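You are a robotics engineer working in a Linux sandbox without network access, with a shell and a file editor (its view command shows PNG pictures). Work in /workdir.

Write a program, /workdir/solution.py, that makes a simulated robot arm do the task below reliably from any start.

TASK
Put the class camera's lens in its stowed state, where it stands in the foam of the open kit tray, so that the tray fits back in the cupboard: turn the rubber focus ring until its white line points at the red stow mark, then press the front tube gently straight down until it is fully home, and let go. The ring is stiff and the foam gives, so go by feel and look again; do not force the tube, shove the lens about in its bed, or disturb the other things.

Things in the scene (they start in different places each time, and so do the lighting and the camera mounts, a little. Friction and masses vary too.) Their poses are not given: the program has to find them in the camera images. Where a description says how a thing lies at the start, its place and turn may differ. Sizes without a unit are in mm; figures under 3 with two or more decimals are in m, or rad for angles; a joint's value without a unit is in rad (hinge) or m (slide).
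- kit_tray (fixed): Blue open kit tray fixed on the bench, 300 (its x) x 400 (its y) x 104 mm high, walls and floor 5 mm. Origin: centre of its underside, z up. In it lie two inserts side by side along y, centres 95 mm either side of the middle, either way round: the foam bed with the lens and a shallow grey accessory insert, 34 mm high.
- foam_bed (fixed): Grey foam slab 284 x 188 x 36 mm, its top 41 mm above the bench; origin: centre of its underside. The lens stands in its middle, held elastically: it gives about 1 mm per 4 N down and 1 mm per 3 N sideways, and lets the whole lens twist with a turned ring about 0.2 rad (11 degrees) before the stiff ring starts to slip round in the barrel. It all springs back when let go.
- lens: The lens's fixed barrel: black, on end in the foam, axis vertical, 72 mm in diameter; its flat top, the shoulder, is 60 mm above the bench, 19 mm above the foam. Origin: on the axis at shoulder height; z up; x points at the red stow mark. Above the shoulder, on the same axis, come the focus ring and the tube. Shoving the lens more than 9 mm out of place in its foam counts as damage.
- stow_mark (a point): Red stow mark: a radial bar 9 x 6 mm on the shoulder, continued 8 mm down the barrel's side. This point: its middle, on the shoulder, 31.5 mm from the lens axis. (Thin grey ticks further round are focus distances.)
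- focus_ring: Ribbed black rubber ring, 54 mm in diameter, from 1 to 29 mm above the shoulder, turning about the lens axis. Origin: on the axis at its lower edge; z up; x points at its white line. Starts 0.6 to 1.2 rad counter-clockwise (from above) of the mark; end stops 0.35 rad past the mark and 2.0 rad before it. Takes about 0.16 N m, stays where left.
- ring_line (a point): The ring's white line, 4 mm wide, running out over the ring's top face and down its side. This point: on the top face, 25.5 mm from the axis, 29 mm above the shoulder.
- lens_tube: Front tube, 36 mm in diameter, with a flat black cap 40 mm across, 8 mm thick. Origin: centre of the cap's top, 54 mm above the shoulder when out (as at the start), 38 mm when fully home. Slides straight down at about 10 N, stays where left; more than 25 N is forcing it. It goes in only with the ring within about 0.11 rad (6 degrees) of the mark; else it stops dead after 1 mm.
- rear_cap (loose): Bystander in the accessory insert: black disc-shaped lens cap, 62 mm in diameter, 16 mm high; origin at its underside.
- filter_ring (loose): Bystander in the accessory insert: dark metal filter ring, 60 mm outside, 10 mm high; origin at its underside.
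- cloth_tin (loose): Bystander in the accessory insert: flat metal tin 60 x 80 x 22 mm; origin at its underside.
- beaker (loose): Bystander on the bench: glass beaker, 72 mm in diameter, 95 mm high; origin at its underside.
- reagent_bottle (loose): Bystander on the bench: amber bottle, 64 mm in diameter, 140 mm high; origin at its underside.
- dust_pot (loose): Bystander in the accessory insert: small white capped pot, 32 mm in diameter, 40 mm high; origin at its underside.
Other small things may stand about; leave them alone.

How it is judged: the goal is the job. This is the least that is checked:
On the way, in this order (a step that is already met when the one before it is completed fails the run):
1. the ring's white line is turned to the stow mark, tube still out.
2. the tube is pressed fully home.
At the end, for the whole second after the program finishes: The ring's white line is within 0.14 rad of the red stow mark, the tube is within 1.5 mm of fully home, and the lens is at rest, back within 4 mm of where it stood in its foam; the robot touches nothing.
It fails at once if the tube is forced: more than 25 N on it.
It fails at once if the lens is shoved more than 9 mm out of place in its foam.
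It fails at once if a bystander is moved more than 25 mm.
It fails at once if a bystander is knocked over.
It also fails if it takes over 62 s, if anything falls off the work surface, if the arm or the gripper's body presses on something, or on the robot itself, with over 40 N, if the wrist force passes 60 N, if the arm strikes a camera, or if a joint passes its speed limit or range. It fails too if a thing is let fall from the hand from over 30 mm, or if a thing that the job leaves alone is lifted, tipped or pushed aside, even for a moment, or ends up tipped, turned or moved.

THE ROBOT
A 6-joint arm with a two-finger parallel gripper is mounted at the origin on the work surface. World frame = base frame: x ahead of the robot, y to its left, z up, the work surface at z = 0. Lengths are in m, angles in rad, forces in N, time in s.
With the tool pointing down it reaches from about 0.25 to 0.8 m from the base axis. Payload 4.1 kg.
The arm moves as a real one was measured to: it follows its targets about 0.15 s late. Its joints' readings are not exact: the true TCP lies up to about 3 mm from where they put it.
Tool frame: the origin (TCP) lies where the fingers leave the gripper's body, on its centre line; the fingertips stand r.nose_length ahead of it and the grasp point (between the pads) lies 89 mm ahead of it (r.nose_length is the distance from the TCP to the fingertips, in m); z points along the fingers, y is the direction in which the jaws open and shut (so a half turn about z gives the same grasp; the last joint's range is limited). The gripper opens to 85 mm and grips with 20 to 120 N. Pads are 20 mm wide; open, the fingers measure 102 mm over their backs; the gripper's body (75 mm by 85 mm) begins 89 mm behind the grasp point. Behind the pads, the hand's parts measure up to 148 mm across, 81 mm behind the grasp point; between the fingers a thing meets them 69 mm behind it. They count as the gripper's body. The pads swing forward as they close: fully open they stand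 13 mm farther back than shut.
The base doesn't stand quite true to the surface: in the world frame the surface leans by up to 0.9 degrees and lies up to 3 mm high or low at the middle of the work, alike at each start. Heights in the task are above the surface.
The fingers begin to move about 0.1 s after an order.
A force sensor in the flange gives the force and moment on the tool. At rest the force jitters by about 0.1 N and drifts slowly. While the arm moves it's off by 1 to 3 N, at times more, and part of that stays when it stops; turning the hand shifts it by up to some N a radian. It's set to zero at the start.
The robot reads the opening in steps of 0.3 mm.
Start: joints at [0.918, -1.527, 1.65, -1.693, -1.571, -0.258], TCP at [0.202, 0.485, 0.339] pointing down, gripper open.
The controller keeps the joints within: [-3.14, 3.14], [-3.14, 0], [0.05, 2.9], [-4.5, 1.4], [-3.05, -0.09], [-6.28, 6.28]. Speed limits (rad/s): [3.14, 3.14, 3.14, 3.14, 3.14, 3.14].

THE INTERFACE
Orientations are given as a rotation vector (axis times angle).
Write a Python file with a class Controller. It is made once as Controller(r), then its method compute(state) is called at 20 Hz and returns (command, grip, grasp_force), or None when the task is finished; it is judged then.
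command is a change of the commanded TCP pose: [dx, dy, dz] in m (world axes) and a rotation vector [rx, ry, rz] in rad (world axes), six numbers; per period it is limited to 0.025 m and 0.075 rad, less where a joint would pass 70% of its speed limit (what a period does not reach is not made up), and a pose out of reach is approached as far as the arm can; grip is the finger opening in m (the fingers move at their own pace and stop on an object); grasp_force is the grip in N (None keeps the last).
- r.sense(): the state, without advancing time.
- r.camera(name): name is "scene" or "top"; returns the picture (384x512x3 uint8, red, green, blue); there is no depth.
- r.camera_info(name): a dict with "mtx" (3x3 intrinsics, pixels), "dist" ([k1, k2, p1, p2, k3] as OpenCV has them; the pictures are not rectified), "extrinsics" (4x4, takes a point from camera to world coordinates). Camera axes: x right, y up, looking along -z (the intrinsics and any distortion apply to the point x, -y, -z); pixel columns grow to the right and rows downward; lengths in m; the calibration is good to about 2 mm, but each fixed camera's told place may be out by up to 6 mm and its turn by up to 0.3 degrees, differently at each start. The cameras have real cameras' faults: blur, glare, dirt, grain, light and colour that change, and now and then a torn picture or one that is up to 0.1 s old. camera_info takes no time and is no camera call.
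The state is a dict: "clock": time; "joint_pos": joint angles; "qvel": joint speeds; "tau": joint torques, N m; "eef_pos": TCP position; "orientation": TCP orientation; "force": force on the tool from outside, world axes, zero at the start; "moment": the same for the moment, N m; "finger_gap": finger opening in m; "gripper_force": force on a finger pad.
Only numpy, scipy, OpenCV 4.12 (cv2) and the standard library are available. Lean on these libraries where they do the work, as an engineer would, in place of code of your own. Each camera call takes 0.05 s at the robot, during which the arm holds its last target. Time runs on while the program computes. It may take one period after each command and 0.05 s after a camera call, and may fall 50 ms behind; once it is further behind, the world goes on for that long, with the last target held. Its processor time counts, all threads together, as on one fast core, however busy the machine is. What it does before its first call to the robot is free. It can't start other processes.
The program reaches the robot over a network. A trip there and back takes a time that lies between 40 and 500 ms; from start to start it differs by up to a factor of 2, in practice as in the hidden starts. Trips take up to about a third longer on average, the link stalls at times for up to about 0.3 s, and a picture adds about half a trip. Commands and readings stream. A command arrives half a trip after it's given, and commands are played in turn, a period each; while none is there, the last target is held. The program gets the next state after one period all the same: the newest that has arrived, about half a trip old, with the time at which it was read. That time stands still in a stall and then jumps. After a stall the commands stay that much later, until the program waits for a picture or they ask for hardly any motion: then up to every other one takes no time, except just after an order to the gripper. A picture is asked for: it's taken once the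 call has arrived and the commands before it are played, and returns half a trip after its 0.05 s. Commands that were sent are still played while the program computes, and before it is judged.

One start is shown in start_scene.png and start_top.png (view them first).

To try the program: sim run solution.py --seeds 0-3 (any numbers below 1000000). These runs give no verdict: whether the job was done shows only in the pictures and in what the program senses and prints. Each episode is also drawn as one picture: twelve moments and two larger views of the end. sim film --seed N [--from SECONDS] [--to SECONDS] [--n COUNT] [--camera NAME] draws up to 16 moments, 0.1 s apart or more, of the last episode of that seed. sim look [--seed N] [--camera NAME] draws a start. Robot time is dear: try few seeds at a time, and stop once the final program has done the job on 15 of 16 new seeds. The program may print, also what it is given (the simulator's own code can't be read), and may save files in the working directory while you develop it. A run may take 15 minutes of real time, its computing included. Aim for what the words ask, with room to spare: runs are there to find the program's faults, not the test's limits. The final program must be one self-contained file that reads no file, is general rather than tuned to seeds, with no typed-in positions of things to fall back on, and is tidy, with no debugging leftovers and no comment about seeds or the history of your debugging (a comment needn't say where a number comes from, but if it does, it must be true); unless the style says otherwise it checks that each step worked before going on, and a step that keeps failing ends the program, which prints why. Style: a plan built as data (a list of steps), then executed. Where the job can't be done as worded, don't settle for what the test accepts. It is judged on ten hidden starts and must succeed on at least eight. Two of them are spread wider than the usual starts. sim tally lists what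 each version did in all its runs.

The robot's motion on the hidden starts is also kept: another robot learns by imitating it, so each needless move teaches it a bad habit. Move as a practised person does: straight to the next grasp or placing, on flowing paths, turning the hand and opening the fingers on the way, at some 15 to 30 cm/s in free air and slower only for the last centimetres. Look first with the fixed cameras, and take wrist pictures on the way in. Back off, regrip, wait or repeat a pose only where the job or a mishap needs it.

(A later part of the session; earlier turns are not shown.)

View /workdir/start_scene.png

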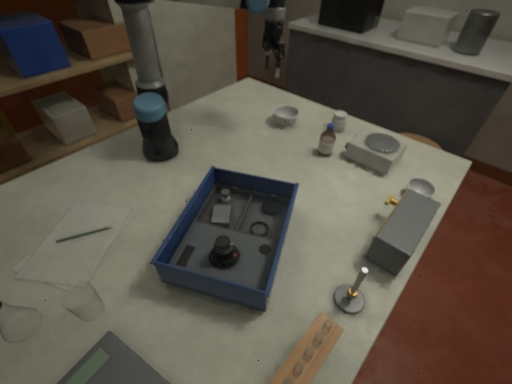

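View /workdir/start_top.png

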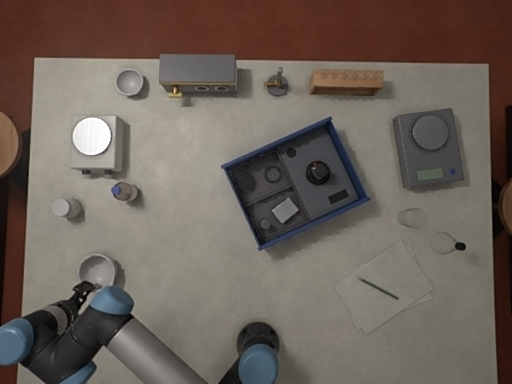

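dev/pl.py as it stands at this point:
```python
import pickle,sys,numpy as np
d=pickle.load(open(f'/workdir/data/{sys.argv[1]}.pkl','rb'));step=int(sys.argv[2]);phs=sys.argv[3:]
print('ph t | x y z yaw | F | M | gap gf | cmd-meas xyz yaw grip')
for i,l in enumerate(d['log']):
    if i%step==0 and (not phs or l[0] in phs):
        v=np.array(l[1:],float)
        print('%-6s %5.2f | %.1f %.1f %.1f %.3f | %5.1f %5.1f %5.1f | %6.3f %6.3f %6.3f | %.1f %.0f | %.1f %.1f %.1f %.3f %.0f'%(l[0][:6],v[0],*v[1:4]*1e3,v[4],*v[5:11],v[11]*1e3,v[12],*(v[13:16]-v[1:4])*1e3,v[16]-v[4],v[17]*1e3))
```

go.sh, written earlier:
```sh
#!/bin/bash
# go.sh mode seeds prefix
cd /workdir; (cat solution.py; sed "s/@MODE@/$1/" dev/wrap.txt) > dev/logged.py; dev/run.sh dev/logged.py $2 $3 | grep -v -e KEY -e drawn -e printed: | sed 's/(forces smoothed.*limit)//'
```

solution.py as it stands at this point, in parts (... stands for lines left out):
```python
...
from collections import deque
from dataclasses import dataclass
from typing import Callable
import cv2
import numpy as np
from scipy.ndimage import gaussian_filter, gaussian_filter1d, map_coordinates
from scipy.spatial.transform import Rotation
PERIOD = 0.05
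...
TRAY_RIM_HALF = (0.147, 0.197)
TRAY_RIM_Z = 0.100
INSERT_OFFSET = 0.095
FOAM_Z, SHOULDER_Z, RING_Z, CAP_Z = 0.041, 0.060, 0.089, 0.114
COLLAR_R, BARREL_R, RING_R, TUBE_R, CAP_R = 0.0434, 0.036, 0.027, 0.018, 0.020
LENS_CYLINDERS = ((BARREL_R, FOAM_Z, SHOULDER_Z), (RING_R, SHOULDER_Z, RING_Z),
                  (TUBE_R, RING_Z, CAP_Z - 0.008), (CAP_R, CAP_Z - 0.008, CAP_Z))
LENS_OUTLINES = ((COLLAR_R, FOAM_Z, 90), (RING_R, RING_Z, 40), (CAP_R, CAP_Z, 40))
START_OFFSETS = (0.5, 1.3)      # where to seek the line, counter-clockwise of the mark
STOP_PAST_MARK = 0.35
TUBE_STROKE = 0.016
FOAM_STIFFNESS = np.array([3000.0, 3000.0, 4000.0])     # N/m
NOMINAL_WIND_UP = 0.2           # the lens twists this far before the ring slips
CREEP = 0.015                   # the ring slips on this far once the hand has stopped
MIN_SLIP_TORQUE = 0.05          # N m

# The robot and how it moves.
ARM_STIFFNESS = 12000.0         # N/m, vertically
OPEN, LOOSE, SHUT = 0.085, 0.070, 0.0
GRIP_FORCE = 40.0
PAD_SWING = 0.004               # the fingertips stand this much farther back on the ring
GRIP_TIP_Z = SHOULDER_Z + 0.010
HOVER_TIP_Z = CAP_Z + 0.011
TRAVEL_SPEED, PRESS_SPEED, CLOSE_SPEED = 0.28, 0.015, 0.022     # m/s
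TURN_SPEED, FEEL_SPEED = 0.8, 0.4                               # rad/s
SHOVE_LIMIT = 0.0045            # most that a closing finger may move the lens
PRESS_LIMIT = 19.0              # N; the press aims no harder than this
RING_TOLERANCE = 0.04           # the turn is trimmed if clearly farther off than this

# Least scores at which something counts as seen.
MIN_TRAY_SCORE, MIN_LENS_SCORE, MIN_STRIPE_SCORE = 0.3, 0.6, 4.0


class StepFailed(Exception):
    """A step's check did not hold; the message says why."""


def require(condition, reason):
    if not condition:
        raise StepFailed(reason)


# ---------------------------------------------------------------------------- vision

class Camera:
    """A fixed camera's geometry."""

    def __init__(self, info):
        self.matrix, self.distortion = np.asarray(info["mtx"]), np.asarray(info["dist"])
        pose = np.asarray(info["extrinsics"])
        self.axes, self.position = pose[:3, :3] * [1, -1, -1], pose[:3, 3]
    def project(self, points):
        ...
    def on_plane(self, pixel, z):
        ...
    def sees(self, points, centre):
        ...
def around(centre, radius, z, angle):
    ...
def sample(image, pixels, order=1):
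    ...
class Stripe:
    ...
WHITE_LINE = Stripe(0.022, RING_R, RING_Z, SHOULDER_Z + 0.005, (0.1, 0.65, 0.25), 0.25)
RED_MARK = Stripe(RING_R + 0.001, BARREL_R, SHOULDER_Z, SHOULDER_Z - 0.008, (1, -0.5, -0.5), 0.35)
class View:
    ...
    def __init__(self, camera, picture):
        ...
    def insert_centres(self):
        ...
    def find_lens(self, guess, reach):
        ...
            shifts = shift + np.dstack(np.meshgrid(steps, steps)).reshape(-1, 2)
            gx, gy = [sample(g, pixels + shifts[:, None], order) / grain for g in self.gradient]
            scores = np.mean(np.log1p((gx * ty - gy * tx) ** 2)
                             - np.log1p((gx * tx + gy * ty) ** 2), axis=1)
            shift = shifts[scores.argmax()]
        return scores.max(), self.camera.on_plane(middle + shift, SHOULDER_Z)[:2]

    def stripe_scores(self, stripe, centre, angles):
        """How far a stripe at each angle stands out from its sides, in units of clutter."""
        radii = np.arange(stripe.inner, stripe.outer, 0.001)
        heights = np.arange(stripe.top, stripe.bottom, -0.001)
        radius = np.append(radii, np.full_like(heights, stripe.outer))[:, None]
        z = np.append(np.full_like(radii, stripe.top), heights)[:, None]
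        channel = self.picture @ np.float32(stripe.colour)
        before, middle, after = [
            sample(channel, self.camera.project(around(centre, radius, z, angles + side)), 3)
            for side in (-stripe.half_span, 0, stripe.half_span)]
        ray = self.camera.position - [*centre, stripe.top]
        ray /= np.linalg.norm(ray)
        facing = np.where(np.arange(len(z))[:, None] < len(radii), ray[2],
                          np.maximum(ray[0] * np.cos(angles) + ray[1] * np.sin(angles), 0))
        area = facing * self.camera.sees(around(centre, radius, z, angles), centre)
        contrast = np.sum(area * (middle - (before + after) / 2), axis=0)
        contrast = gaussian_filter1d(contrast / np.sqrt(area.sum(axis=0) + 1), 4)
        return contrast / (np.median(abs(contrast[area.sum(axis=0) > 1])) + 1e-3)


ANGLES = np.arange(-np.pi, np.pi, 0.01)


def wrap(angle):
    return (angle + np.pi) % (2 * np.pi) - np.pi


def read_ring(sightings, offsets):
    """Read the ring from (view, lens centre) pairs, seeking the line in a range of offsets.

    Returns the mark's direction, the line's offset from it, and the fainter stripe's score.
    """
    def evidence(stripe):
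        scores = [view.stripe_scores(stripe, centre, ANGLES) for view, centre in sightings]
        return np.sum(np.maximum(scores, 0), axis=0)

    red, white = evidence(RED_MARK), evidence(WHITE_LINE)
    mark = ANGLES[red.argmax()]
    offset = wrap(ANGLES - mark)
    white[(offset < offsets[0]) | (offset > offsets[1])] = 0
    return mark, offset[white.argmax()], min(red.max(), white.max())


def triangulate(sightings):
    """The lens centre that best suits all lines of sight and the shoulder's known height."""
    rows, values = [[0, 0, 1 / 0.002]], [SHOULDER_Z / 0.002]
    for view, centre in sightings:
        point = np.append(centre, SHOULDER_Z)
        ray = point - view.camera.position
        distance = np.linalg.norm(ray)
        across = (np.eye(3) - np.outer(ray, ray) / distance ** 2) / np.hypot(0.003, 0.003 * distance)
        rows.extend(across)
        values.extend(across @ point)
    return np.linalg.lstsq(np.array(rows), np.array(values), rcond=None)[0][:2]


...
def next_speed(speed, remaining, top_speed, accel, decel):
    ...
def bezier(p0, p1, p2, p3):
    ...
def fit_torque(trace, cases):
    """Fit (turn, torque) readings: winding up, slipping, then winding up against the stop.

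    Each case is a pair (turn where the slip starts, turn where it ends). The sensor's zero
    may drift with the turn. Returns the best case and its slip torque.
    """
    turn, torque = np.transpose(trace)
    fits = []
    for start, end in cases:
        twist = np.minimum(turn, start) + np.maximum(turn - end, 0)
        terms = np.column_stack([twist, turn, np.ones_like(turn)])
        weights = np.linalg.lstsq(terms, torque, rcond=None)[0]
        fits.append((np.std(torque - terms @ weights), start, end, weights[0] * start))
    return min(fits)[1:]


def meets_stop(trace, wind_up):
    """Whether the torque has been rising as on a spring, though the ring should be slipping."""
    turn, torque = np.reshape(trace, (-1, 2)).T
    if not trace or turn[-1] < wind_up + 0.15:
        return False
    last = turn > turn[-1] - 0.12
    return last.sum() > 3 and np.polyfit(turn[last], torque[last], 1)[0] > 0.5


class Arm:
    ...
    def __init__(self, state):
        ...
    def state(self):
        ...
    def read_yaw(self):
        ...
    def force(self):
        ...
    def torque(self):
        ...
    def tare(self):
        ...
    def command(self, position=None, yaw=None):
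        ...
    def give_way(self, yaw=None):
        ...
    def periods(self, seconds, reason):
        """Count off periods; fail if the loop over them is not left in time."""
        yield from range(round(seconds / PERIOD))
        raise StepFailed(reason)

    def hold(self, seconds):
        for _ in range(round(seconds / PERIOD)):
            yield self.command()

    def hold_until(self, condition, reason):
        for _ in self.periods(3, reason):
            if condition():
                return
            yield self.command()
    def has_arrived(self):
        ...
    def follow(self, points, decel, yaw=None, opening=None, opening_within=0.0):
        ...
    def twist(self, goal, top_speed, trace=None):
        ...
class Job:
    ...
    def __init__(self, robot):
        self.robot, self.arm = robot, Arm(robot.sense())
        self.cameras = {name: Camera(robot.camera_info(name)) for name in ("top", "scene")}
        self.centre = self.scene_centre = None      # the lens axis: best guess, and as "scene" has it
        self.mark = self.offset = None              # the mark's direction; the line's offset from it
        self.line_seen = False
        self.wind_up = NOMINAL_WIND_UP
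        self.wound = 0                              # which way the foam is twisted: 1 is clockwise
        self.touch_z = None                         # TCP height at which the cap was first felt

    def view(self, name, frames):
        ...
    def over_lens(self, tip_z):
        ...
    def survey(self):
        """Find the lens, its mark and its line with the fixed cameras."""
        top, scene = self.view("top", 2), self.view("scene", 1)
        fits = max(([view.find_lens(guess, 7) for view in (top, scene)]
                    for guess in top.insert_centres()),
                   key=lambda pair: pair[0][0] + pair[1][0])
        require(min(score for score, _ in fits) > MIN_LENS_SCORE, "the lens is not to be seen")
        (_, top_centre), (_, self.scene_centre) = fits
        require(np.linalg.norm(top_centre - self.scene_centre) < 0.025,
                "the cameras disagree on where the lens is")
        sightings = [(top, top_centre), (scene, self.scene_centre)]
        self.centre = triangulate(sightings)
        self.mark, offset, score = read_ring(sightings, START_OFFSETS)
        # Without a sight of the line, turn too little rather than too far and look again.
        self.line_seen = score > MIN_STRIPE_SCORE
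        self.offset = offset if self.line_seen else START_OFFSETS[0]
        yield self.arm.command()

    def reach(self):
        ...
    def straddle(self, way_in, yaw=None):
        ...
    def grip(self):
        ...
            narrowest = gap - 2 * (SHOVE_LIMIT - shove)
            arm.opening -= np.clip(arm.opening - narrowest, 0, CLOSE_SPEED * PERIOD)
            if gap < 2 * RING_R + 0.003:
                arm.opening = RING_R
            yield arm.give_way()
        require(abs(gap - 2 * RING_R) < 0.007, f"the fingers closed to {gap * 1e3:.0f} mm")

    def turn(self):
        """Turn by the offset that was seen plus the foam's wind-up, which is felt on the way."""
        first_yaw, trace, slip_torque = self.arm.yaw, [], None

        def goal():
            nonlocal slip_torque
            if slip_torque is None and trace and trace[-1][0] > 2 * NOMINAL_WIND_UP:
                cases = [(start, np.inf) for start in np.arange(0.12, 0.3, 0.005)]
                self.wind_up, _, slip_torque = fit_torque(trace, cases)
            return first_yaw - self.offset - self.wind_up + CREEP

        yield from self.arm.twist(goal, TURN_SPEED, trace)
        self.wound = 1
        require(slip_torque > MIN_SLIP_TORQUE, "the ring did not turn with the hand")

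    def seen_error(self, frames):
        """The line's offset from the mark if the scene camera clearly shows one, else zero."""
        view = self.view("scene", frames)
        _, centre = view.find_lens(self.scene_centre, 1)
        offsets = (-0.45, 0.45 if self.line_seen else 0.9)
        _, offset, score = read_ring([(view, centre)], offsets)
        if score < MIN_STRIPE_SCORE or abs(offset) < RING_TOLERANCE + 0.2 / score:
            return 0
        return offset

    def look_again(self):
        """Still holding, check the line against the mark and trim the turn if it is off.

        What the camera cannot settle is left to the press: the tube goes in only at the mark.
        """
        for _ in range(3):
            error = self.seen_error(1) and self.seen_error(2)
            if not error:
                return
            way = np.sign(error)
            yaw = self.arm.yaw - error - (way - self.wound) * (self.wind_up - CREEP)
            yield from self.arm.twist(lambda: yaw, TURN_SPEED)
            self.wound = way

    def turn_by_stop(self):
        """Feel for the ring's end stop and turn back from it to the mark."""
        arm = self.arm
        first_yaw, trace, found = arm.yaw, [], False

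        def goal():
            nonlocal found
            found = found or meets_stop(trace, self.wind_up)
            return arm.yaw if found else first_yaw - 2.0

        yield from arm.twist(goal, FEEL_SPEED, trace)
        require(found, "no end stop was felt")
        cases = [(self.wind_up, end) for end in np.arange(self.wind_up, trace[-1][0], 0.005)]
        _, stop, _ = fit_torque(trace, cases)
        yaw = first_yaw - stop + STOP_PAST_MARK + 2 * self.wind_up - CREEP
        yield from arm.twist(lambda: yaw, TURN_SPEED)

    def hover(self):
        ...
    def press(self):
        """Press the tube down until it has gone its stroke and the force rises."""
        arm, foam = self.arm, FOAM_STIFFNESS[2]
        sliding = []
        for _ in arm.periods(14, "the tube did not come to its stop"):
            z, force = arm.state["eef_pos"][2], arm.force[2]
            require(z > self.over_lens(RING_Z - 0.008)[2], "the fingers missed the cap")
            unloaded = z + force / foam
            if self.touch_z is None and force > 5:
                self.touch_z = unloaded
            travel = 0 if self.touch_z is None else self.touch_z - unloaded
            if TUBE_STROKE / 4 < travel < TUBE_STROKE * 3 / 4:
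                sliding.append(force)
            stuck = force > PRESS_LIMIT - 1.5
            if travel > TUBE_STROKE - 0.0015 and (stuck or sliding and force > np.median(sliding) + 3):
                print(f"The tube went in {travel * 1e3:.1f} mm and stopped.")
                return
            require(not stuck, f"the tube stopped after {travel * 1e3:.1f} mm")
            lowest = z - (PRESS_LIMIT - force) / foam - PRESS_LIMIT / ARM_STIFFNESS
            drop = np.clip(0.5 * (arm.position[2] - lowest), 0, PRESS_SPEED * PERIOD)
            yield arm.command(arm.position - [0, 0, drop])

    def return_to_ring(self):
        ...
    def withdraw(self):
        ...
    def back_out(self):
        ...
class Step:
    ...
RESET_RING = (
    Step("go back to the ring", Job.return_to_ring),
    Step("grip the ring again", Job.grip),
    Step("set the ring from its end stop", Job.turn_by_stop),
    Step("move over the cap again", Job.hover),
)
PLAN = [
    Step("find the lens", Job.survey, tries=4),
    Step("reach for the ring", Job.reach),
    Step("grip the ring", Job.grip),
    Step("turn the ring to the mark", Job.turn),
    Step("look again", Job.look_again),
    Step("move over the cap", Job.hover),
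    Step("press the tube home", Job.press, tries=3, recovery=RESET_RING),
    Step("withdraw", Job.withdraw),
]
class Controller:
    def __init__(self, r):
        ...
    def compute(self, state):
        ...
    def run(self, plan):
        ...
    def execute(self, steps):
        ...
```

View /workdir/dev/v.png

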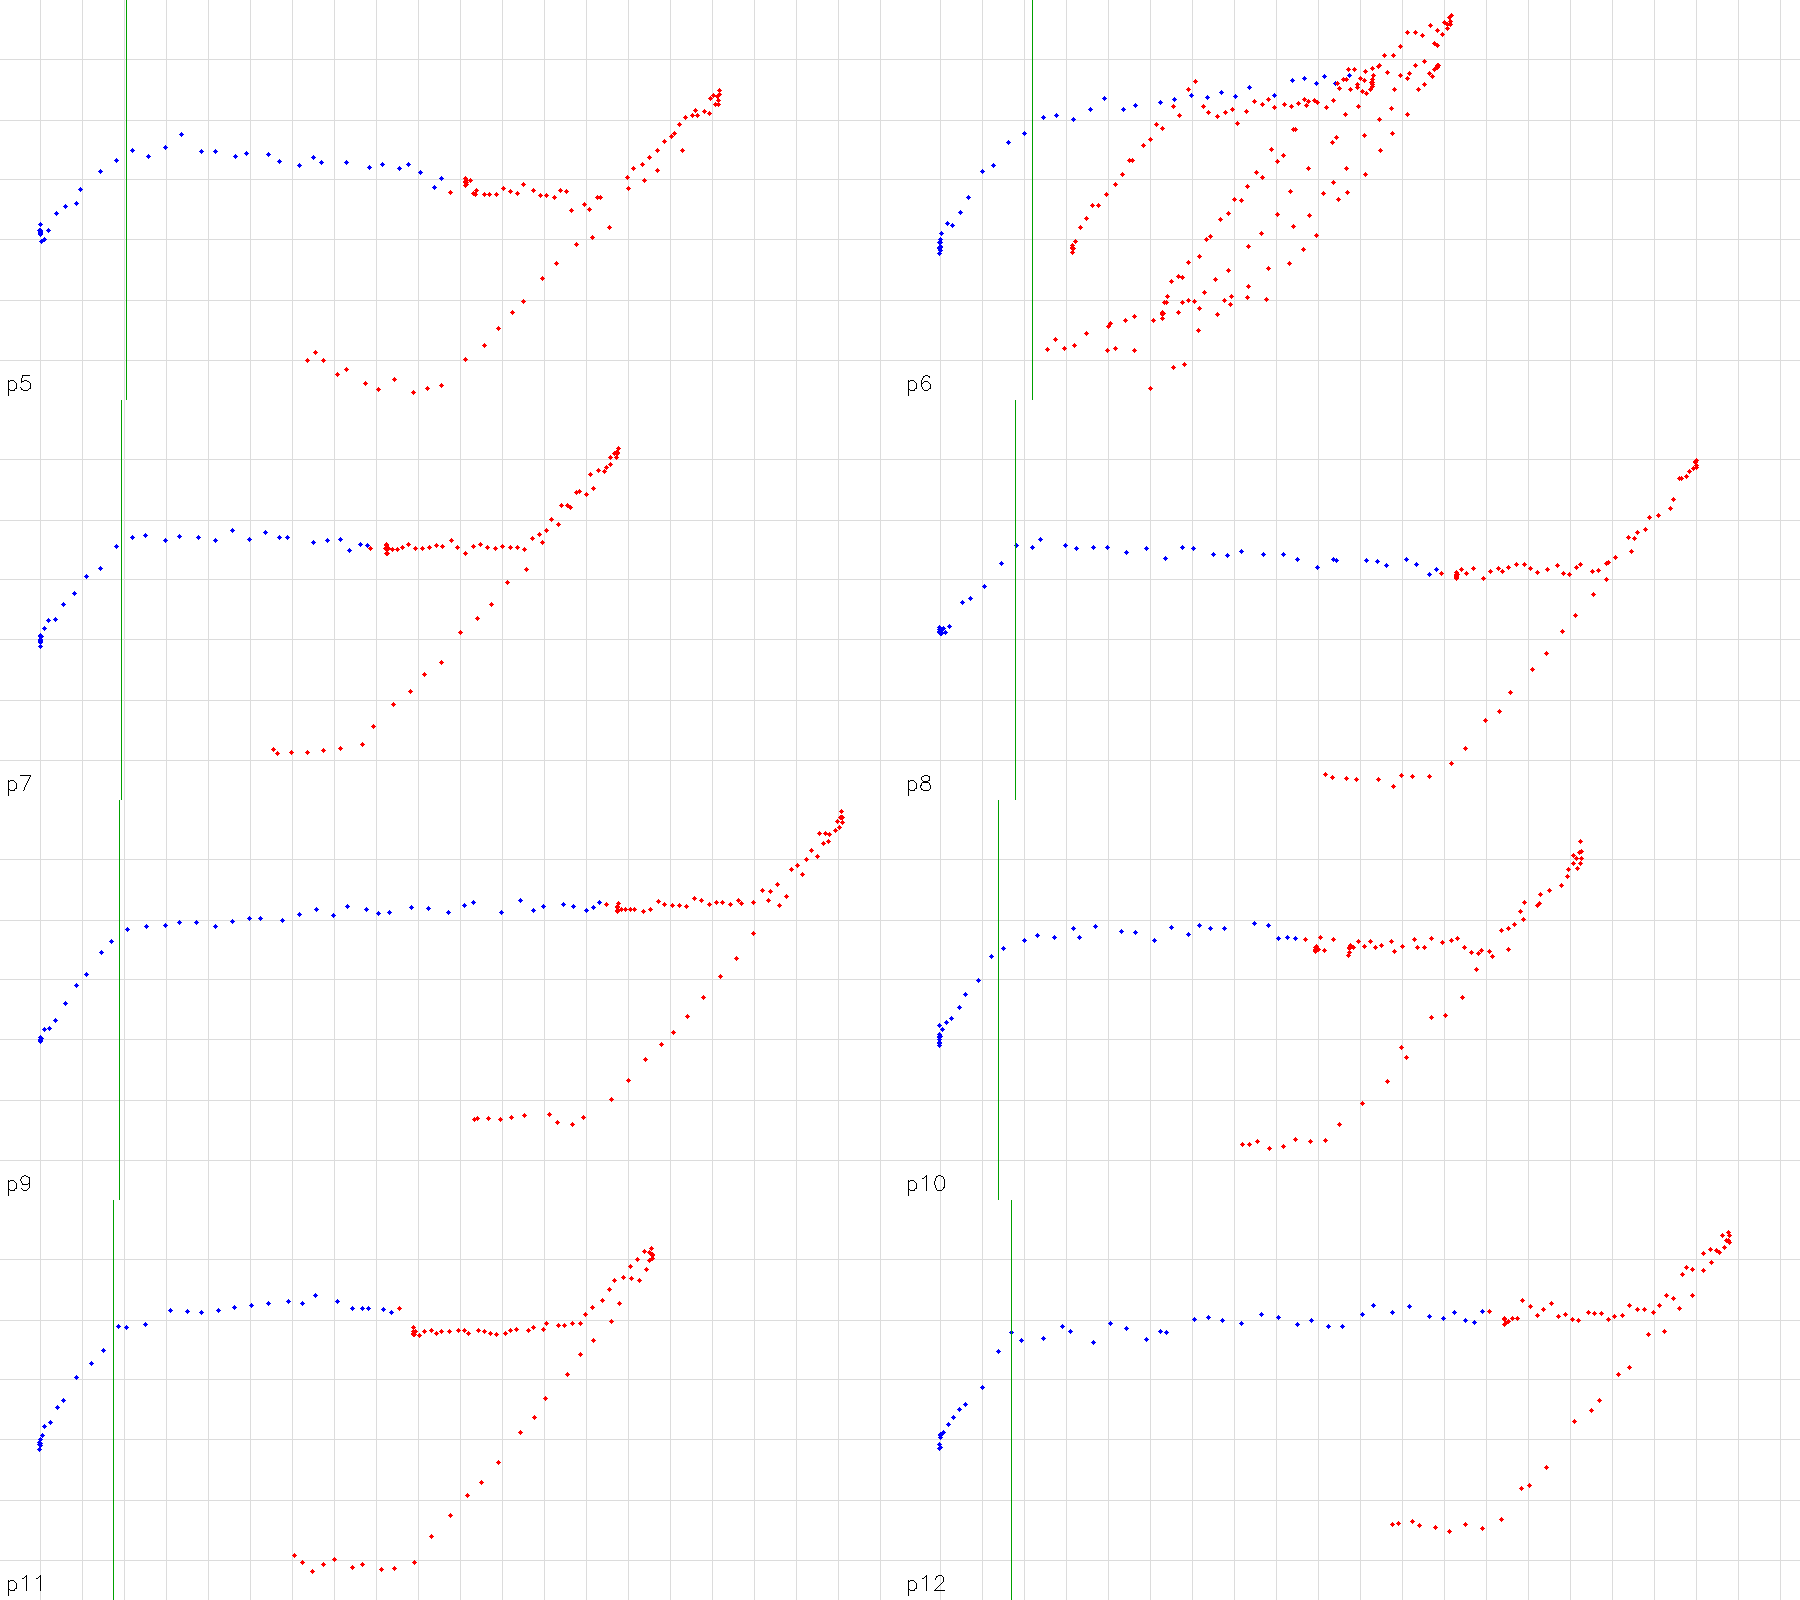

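```bash
cd /workdir; python3 - <<'E'
t=open('/workdir/solution.py').read()
def rep(a,b):
    global t
    assert t.count(a)==1,a
    t=t.replace(a,b)
def between(a,b,new):
    global t
    i=t.index(a);j=t.index(b,i);t=t[:i]+new+t[j:]
rep("NOMINAL_WIND_UP = 0.2           #","WIND_UP = 0.2                   #")
rep("MIN_SLIP_TORQUE = 0.05          # N m","SLIP_TORQUE = 0.16              # N m")
rep("RING_TOLERANCE = 0.04 ","RING_TOLERANCE = 0.05 ")
rep("= 0.3, 0.6, 4.0","= 0.3, 0.85, 4.0")
rep("may drift with the turn. Returns the best case and its slip torque.","may drift with the turn. Returns the case that fits best.")
rep("start, end, weights[0] * start))","start, end))")
rep("def meets_stop(trace, wind_up):","def meets_stop(trace):")
rep("turn[-1] < wind_up + 0.15","turn[-1] < WIND_UP + 0.15")
rep("        self.wind_up = NOMINAL_WIND_UP\n","")
rep("# TCP height at which the cap was first felt","# TCP height at the cap before any press")
between("        top, scene = self.view(","        self.centre = triangulate",'''        views = top, scene = self.view("top", 2), self.view("scene", 1)
        fits = max(([view.find_lens(guess, 7) for view in views] for guess in top.insert_centres()),
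                   key=lambda pair: sum(score for score, _ in pair))
        _, clearest = max(fits, key=lambda fit: fit[0])
        sightings = {view: centre for view, (score, centre) in zip(views, fits)
                     if score > MIN_LENS_SCORE and np.linalg.norm(centre - clearest) < 0.02}
        require(sightings, "the lens is not to be seen")
        self.scene_centre = sightings.get(scene)
''')
rep('''"""Read the ring from (view, lens centre) pairs, seeking the line in a range of offsets.''','''"""Read the ring from {view: lens centre}, seeking the line within a range of offsets.''')
rep("        scores = [view.stripe_scores(stripe, centre, ANGLES) for view, centre in sightings]","        scores = [view.stripe_scores(stripe, centre) for view, centre in sightings.items()]")
rep("    for view, centre in sightings:\n","    for view, centre in sightings.items():\n")
rep("read_ring([(view, centre)], offsets)","read_ring({view: centre}, offsets)")
rep('''ANGLES = np.arange(-np.pi, np.pi, 0.01)


def wrap(angle):
    return (angle + np.pi) % (2 * np.pi) - np.pi


''','')
rep('''        raise StepFailed(reason)


# ---------------------------------------------------------------------------- vision
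''','''        raise StepFailed(reason)


def wrap(angle):
    return (angle + np.pi) % (2 * np.pi) - np.pi


# ---------------------------------------------------------------------------- vision

ANGLES = np.arange(-np.pi, np.pi, 0.01)     # the directions in which stripes are sought

''')
i=t.index("    def stripe_scores");j=t.index("def read_ring")
t=t[:i]+t[i:j].replace("centre, angles):","centre):").replace("angles","ANGLES").replace("at each angle","at each of ANGLES")+t[j:]
between("    def turn(self):","    def seen_error",'''    def turn(self):
        """Turn by the offset that was seen plus the foam's wind-up, which is felt on the way."""
        first_yaw, trace, felt = self.arm.yaw, [], None

        def goal():
            nonlocal felt
            if felt is None and trace and trace[-1][0] > 2.2 * WIND_UP:
                felt, _ = fit_torque(trace, [(start, np.inf)
                                             for start in WIND_UP * np.linspace(0.7, 1.3, 25)])
            # The felt wind-up is noisy, so it counts no more than the nominal one.
            return first_yaw - self.offset - (WIND_UP + (felt or WIND_UP)) / 2 + CREEP

        yield from self.arm.twist(goal, TURN_SPEED, trace)
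        self.wound = 1
        require(max(torque for _, torque in trace) > SLIP_TORQUE / 2,
                "the ring did not turn with the hand")

''')
rep('''        view = self.view("scene", frames)
''','''        if self.scene_centre is None:
            return 0
        view = self.view("scene", frames)
''')
rep("(self.wind_up - CREEP)","(WIND_UP - CREEP)")
rep("meets_stop(trace, self.wind_up)","meets_stop(trace)")
between("        cases = [(self.wind_up, end)","        yield from arm.twist(lambda: yaw",'''        _, stop = fit_torque(trace, [(WIND_UP, end)
                                     for end in np.arange(WIND_UP, trace[-1][0], 0.005)])
        yaw = first_yaw - stop + STOP_PAST_MARK + 2 * (WIND_UP - CREEP)
''')
between("        sliding = []\n","            lowest = z -",'''        touch_z, sliding = None, []
        for _ in arm.periods(14, "the tube did not come to its stop"):
            z, force = arm.state["eef_pos"][2], arm.force[2]
            require(z > self.over_lens(RING_Z - 0.008)[2], "the fingers missed the cap")
            steady = np.median([s["force"][2] for s in arm.recent][-3:]) - arm.force_zero[2]
            if steady < 4:
                touch_z, sliding = None, []
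            else:
                unloaded = z + force / foam
                touch_z = touch_z or self.touch_z or unloaded
                travel, stuck = touch_z - unloaded, steady > PRESS_LIMIT - 2
                if TUBE_STROKE / 4 < travel < TUBE_STROKE * 3 / 4:
                    sliding.append(force)
                risen = stuck or (sliding and steady > np.median(sliding) + 3)
                if risen and travel > TUBE_STROKE - 0.0015:
                    print(f"The tube went in {travel * 1e3:.1f} mm and stopped.")
                    return
                if stuck:
                    self.touch_z = touch_z
                    raise StepFailed(f"the tube stopped after {travel * 1e3:.1f} mm")
''')
open('/workdir/solution.py','w').write(t)

w=open('/workdir/dev/wrap.txt').read()
i=w.index('def probe');j=w.index('class R:')
w=w[:i]+'''OPT=dict(x.split(':') for x in MODE.split(',') if ':' in x)
def spoil(self):
    self.offset+=float(OPT.get('ang',0));a=self.mark+self.offset
    self.centre=self.centre+1e-3*float(OPT.get('pad',0))*np.array([np.cos(a),np.sin(a)])
    yield self.arm.command()
if OPT: PLAN.insert(1,Step('spoil',spoil))
if 'blind' in OPT: PLAN[:]=[s for s in PLAN if s.name!='look again']
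Q=deque(maxlen=int(OPT.get('lag',0))+1)
'''+w[j:]
w=w.replace("            if PH[0]=='turn': print('  wind %.3f'%job.wind_up);D['notes']['wind']=job.wind_up\n","").replace("        c=super().compute(st);","        Q.append(st);st=Q[0];c=super().compute(st);")
open('/workdir/dev/wrap.txt','w').write(w)
E
grep -n "wind_up\|NOMINAL" solution.py; cd dev; ./go.sh ang:0.3 13 f; ./go.sh ang:-0.25,blind:1 14 f; ./go.sh ang:0.3,blind:1,lag:9 15 f;  ./go.sh pad:6,lag:9 0 f
```

```text
seed 13: ran (19.01 s, 0.26 s of it while the program computed)
  peaks : {'wrist_N': 17.12, 'joint_speed': 0.25}
      read: offset 0.82 score 21.0
      read: offset -0.32 score 15.1
      read: offset -0.32 score 13.5
      read: offset -0.01 score 4.9
      centre error [ 1.6 -0.4]
    The tube went in 16.3 mm and stopped.
    Done: the lens is stowed.
      max shove mm 1.0
      press: median F 9.9 max 13.0 touch z 219.4 low 200.8
       survey@0.0 spoil@1.1 reach@1.2 grip@4.5 turn@5.6 look_again@8.0 hover@10.3 press@11.9 withdraw@16.5
1 run
seed 14: ran (27.1 s, 0.24 s of it while the program computed)
  peaks : {'wrist_N': 18.42, 'joint_speed': 0.25}
      read: offset 0.69 score 36.7
      centre error [ 3.9 -4.2]
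    Trying again to press the tube home: the tube stopped after 2.2 mm
      centre error [ 4.  -4.8]
    The tube went in 16.2 mm and stopped.
    Done: the lens is stowed.
      max shove mm 3.2
      press: median F 9.6 max 17.6 touch z 218.9 low 200.4
       survey@0.0 spoil@1.3 reach@1.3 grip@4.8 turn@6.3 hover@7.8 press@9.0 return_to_ring@11.2 grip@13.3 turn_by_stop@14.5 hover@19.3 press@20.6 withdraw@24.6
1 run
seed 15: ran (52.23 s, 0.23 s of it while the program computed)
  peaks : {'wrist_N': 17.66, 'joint_speed': 0.25}
      read: offset 0.72 score 16.8
      centre error [ 1.4 -2. ]
    Trying again to press the tube home: the tube stopped after 2.1 mm
      centre error [ 1.6 -1.6]
    Trying again to press the tube home: the tube stopped after 2.1 mm
      centre error [ 0.2 -1.3]
    The tube went in 16.5 mm and stopped.
    Done: the lens is stowed.
      max shove mm 1.6
      press: median F 9.7 max 17.5 touch z 218.1 low 199.7
       survey@0.0 spoil@0.0 reach@0.0 grip@3.8 turn@6.0 hover@8.7 press@10.5 return_to_ring@14.8 grip@17.6 turn_by_stop@19.8 hover@24.2 press@25.8 return_to_ring@29.5 grip@32.3 turn_by_stop@34.8 hover@39.9 press@41.6 withdraw@48.9
1 run
seed 0: ran (23.42 s, 0.24 s of it while the program computed)
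  peaks : {'wrist_N': 18.48, 'joint_speed': 0.25}
      read: offset 1.15 score 21.5
      read: offset 0.00 score 14.1
      centre error [ 6.6 -4.8]
    The tube went in 16.2 mm and stopped.
    Done: the lens is stowed.
      max shove mm 5.6
      press: median F 9.1 max 12.1 touch z 219.8 low 201.5
       survey@0.0 spoil@0.0 reach@0.0 grip@5.1 turn@7.7 look_again@10.4 hover@10.4 press@12.6 withdraw@20.0
1 run
```

```bash
cd /workdir/dev; python3 pl.py f15 2 turn_by_stop | head -48 | awk '{print $2,$7,$9,$10,$11,$15,$23}'; python3 pl.py f0 3 grip turn | cut -c1-120; python3 pl.py f14 2 grip | head -16|cut -c1-120
```

View /workdir/dev/v.png

```text
t yaw F | M | 
19.77 -0.592 -0.3 0.7 2.0 0.005 -0.005
19.89 -0.592 0.1 0.3 2.8 0.014 -0.030
19.99 -0.592 -0.2 0.5 2.6 0.011 -0.070
20.09 -0.592 -0.3 0.6 2.7 0.007 -0.110
20.17 -0.592 -0.1 0.0 2.6 0.002 -0.150
20.29 -0.591 0.1 0.7 2.0 0.004 -0.190
20.39 -0.592 0.3 0.3 1.9 0.004 -0.230
20.49 -0.594 0.4 0.3 2.1 0.010 -0.268
20.59 -0.607 0.2 -0.6 1.5 -0.008 -0.295
20.68 -0.630 -0.6 -0.4 0.9 0.029 -0.311
20.79 -0.672 0.2 -0.2 0.9 0.065 -0.310
20.89 -0.711 -0.0 -0.7 0.6 0.100 -0.311
20.99 -0.751 0.1 0.0 0.5 0.126 -0.311
21.09 -0.791 0.0 -0.9 0.1 0.164 -0.311
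21.19 -0.831 -0.2 -1.0 0.8 0.187 -0.311
21.29 -0.871 -0.0 -0.7 0.7 0.218 -0.311
21.39 -0.910 -0.6 -1.2 -0.1 0.227 -0.311
21.49 -0.951 -0.5 -0.3 -0.3 0.264 -0.291
21.59 -0.990 -0.1 -0.6 -0.1 0.268 -0.251
21.69 -1.030 -0.7 -1.4 0.3 0.291 -0.211
21.79 -1.070 -0.5 -0.7 -0.7 0.320 -0.171
21.88 -1.104 -1.1 -0.6 0.1 0.339 -0.138
21.99 -1.150 -0.2 -1.0 0.2 0.371 -0.091
22.08 -1.186 -0.3 -1.1 0.2 0.402 -0.056
22.18 -1.220 -1.2 -1.1 -0.2 0.426 -0.007
22.29 -1.235 -0.6 -0.9 0.2 0.436 0.044
22.39 -1.239 -0.5 -0.9 0.0 0.448 0.103
22.48 -1.241 -0.7 -0.3 0.1 0.452 0.179
22.57 -1.241 -0.1 -0.4 0.1 0.441 0.259
22.69 -1.241 -0.8 -0.5 0.1 0.441 0.339
22.78 -1.241 -0.5 0.1 0.1 0.446 0.419
22.89 -1.235 -0.3 0.1 0.3 0.438 0.494
22.98 -1.218 0.2 -0.5 0.3 0.420 0.556
23.09 -1.177 0.0 -0.1 0.3 0.381 0.595
23.19 -1.119 0.8 0.7 -0.3 0.335 0.607
23.27 -1.059 0.2 0.2 0.0 0.296 0.603
23.39 -0.969 0.7 1.3 -0.8 0.211 0.552
23.48 -0.896 1.5 0.8 -0.2 0.158 0.505
23.59 -0.810 0.7 0.1 0.4 0.081 0.428
23.69 -0.730 1.0 0.2 -0.1 0.025 0.348
23.79 -0.650 0.5 1.3 0.2 -0.029 0.269
23.89 -0.574 0.7 1.3 -0.3 -0.080 0.192
23.98 -0.518 1.2 1.8 0.4 -0.134 0.136
24.09 -0.456 1.3 1.2 -0.1 -0.174 0.074
34.79 -0.382 -0.5 -0.3 2.5 0.002 -0.005
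34.88 -0.382 -0.7 -0.2 2.4 0.003 -0.030
34.99 -0.382 -0.5 -0.1 2.3 -0.001 -0.070
ph t | x y z yaw | F | M | gap gf | cmd-meas xyz yaw grip
grip    5.11 | 484.7 -123.4 175.3 0.718 |  -0.8  -0.0   0.2 | -0.021 -0.059  0.003 | 70.0 0 | 0.0 -0.0 -1.5 0.000 69
grip    5.30 | 484.8 -123.4 173.8 0.718 |  -0.1   0.3   0.3 | -0.034 -0.054  0.003 | 70.0 0 | -0.0 -0.0 -0.0 0.000 66
grip    5.42 | 484.8 -123.4 173.7 0.718 |  -0.3  -0.1   0.6 | -0.032 -0.049 -0.001 | 70.0 0 | -0.0 -0.1 0.1 0.000 62
grip    5.56 | 484.8 -123.4 173.7 0.718 |  -0.1  -0.0   0.7 | -0.026 -0.063  0.008 | 70.0 0 | -0.0 -0.0 0.1 0.000 61
grip    5.75 | 484.8 -123.4 173.7 0.718 |  -0.3   0.0   0.3 | -0.025 -0.061  0.007 | 70.0 0 | -0.1 -0.0 0.1 0.000 61
grip    5.89 | 484.8 -123.4 173.7 0.718 |  -0.6   0.0   0.6 | -0.033 -0.059 -0.002 | 70.0 0 | -0.1 -0.0 0.1 0.000 61
grip    6.04 | 484.8 -123.4 173.8 0.718 |  -0.2  -0.0   0.6 | -0.031 -0.057 -0.002 | 67.1 0 | -0.1 -0.0 0.0 0.000 58
grip    6.20 | 484.7 -123.5 173.8 0.718 |  -0.2   0.3   0.5 | -0.027 -0.066  0.003 | 63.5 0 | -0.0 0.0 -0.0 0.000 55
grip    6.33 | 484.7 -123.4 173.8 0.718 |  -0.0   0.0   0.2 | -0.018 -0.071  0.001 | 61.2 0 | 0.0 -0.0 0.0 0.000 52
grip    6.50 | 484.7 -123.4 173.8 0.718 |  -0.0   0.5   0.4 | -0.034 -0.054  0.005 | 61.2 0 | -0.0 -0.0 0.0 0.000 52
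grip    6.62 | 484.7 -123.4 173.8 0.718 |  -0.2   0.6   0.5 | -0.031 -0.061 -0.006 | 61.2 0 | 0.0 -0.0 -0.0 0.000 52
grip    6.78 | 484.7 -123.4 173.8 0.718 |  -0.4   0.5   0.6 | -0.025 -0.064 -0.004 | 60.6 0 | 0.0 -0.0 0.0 0.000 52
grip    6.94 | 484.7 -123.4 173.9 0.718 |  -0.3   0.3   0.3 | -0.023 -0.064  0.003 | 57.3 0 | -0.0 -0.0 -0.0 -0.000 49
grip    7.10 | 484.8 -123.6 174.0 0.718 |   1.2  -1.3   2.0 | -0.592 -0.505  0.012 | 53.8 2 | 0.2 -0.2 0.2 0.000 27
grip    7.22 | 484.9 -123.6 174.1 0.718 |   0.6  -0.8   2.3 | -0.429 -0.382  0.010 | 52.5 15 | 0.2 -0.2 0.4 0.000 27
grip    7.40 | 484.9 -123.6 174.1 0.718 |   0.8  -1.0   2.3 | -0.427 -0.386  0.012 | 52.5 15 | 0.2 -0.3 0.5 0.000 27
grip    7.55 | 484.9 -123.6 174.1 0.718 |   0.7  -0.8   2.5 | -0.434 -0.391  0.008 | 52.5 15 | 0.3 -0.3 0.6 0.000 27
turn    7.68 | 484.9 -123.6 174.1 0.718 |   0.6  -0.9   2.9 | -0.429 -0.372  0.009 | 51.8 27 | 0.3 -0.3 0.6 -0.005 27
turn    7.84 | 484.9 -123.6 174.2 0.718 |   0.9  -0.5   3.4 | -0.364 -0.318  0.001 | 50.9 41 | 0.3 -0.2 0.7 -0.050 27
turn    7.95 | 485.1 -123.9 174.4 0.718 |   0.6  -0.1   2.7 | -0.271 -0.238  0.009 | 50.9 41 | 0.2 0.0 0.6 -0.140 27
turn    8.15 | 485.1 -123.9 174.7 0.718 |   0.4   0.3   2.0 | -0.220 -0.215  0.001 | 50.9 41 | 0.1 0.0 0.4 -0.260 27
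turn    8.28 | 485.2 -124.0 174.7 0.718 |   0.1  -0.1   1.4 | -0.205 -0.186  0.008 | 50.9 41 | 0.1 0.0 0.4 -0.380 27
turn    8.43 | 485.2 -123.9 174.8 0.718 |   0.1  -0.3   1.6 | -0.214 -0.196  0.009 | 50.9 41 | 0.1 -0.0 0.4 -0.500 27
turn    8.60 | 485.2 -123.9 174.9 0.705 |   0.5  -0.8   0.6 | -0.283 -0.254  0.021 | 50.9 41 | 0.1 -0.1 0.2 -0.606 27
turn    8.73 | 485.3 -123.9 175.1 0.662 |   1.8  -0.9   0.5 | -0.419 -0.370  0.064 | 50.9 41 | 0.3 -0.2 0.1 -0.683 27
turn    8.89 | 485.4 -124.0 175.2 0.567 |   1.5  -2.7  -0.2 | -0.696 -0.573  0.153 | 50.9 42 | 0.4 -0.5 -0.1 -0.708 27
turn    9.04 | 485.5 -124.1 175.3 0.453 |   2.7  -4.2  -0.3 | -1.068 -0.770  0.196 | 50.9 42 | 0.6 -1.1 -0.1 -0.714 27
turn    9.16 | 485.5 -124.3 175.4 0.360 |   4.2  -5.1  -0.7 | -1.363 -0.927  0.196 | 50.5 42 | 1.1 -1.4 -0.2 -0.741 27
turn    9.34 | 485.5 -124.5 175.4 0.213 |   5.4  -7.5  -1.4 | -1.877 -1.107  0.196 | 50.5 42 | 1.5 -2.1 -0.4 -0.703 27
turn    9.45 | 485.6 -124.6 175.5 0.127 |   5.0  -9.2  -1.0 | -2.162 -1.160  0.198 | 50.5 42 | 1.6 -2.7 -0.3 -0.689 27
turn    9.64 | 485.8 -124.9 175.5 -0.027 |   5.7 -12.6  -1.0 | -2.609 -1.043  0.198 | 50.5 42 | 1.7 -3.4 -0.3 -0.575 27
turn    9.77 | 485.9 -125.3 175.5 -0.127 |   3.5 -12.1  -0.9 | -2.734 -0.917  0.206 | 50.5 42 | 1.4 -3.7 -0.3 -0.482 27
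turn    9.95 | 486.3 -126.1 175.5 -0.274 |   2.9 -13.3  -1.5 | -2.827 -0.598  0.193 | 50.5 42 | 1.0 -3.8 -0.4 -0.335 27
turn   10.07 | 486.5 -126.5 175.4 -0.367 |   2.2 -13.8  -1.3 | -2.847 -0.319  0.185 | 50.5 42 | 0.6 -4.1 -0.4 -0.243 27
turn   10.24 | 486.9 -127.4 175.3 -0.488 |  -0.3 -13.6  -0.0 | -2.705  0.109  0.182 | 50.5 42 | 0.1 -4.1 -0.1 -0.121 27
turn   10.40 | 487.1 -128.2 175.3 -0.562 |  -1.1 -13.2  -0.4 | -2.438  0.373  0.169 | 50.5 42 | -0.2 -4.1 -0.1 -0.047 27
ph t | x y z yaw | F | M | gap gf | cmd-meas xyz yaw grip
grip    4.83 | 473.8 -24.0 174.2 0.768 |   0.0  -0.1  -0.3 | -0.011  0.006  0.006 | 70.0 0 | 0.0 0.0 -0.5 0.000 68
grip    4.93 | 473.9 -24.0 173.8 0.769 |   0.5  -0.2  -0.0 | -0.003  0.007 -0.002 | 70.0 0 | 0.0 0.0 -0.1 -0.000 66
grip    5.03 | 473.9 -24.0 173.7 0.768 |   0.4  -0.3   0.3 | -0.005 -0.003  0.003 | 70.0 0 | 0.0 0.0 0.0 -0.000 63
grip    5.13 | 473.9 -24.0 173.7 0.768 |   0.1  -0.1   0.4 | -0.005  0.007 -0.006 | 69.0 0 | 0.0 0.0 0.0 -0.000 61
grip    5.22 | 473.8 -24.0 173.6 0.768 |   0.2  -0.2   0.1 |  0.000  0.007  0.002 | 67.1 0 | 0.0 -0.0 0.1 -0.000 59
grip    5.32 | 473.9 -24.1 173.6 0.768 |   0.3   0.1   0.2 | -0.015 -0.014  0.005 | 65.1 0 | 0.0 0.0 0.1 0.000 57
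grip    5.38 | 473.9 -24.1 173.7 0.768 |   0.6  -1.3   0.6 | -0.205 -0.159  0.004 | 63.5 0 | 0.1 -0.2 0.1 -0.000 56
grip    5.52 | 474.1 -24.2 173.9 0.768 |   3.8  -4.5   2.8 | -1.163 -1.048  0.007 | 60.9 2 | 0.5 -0.6 0.2 0.000 55
grip    5.62 | 474.3 -24.4 174.1 0.768 |   3.4  -3.6   2.7 | -1.098 -1.010  0.008 | 59.0 2 | 0.9 -1.0 0.4 0.000 54
grip    5.72 | 474.5 -24.6 174.3 0.768 |   5.0  -5.0   3.5 | -1.504 -1.392  0.010 | 57.0 3 | 1.1 -1.3 0.5 0.000 53
grip    5.83 | 474.6 -24.8 174.5 0.768 |   4.8  -6.1   3.6 | -1.638 -1.540  0.006 | 55.7 4 | 1.3 -1.5 0.7 0.000 27
grip    5.92 | 475.0 -25.3 174.7 0.768 |   4.6  -4.9   3.8 | -1.498 -1.456  0.011 | 54.8 3 | 1.3 -1.4 0.7 0.000 27
grip    6.03 | 475.5 -25.8 175.0 0.768 |   4.5  -5.0   4.0 | -1.434 -1.352  0.018 | 53.8 3 | 1.1 -1.2 0.7 0.000 27
grip    6.12 | 475.8 -26.1 175.2 0.768 |   3.5  -4.4   3.2 | -1.233 -1.139  0.011 | 53.1 8 | 1.0 -1.2 0.6 0.000 27
grip    6.23 | 476.3 -26.6 175.6 0.768 |   3.1  -2.7   4.3 | -0.945 -0.829  0.000 | 50.5 42 | 0.8 -0.8 0.7 0.000 27
```

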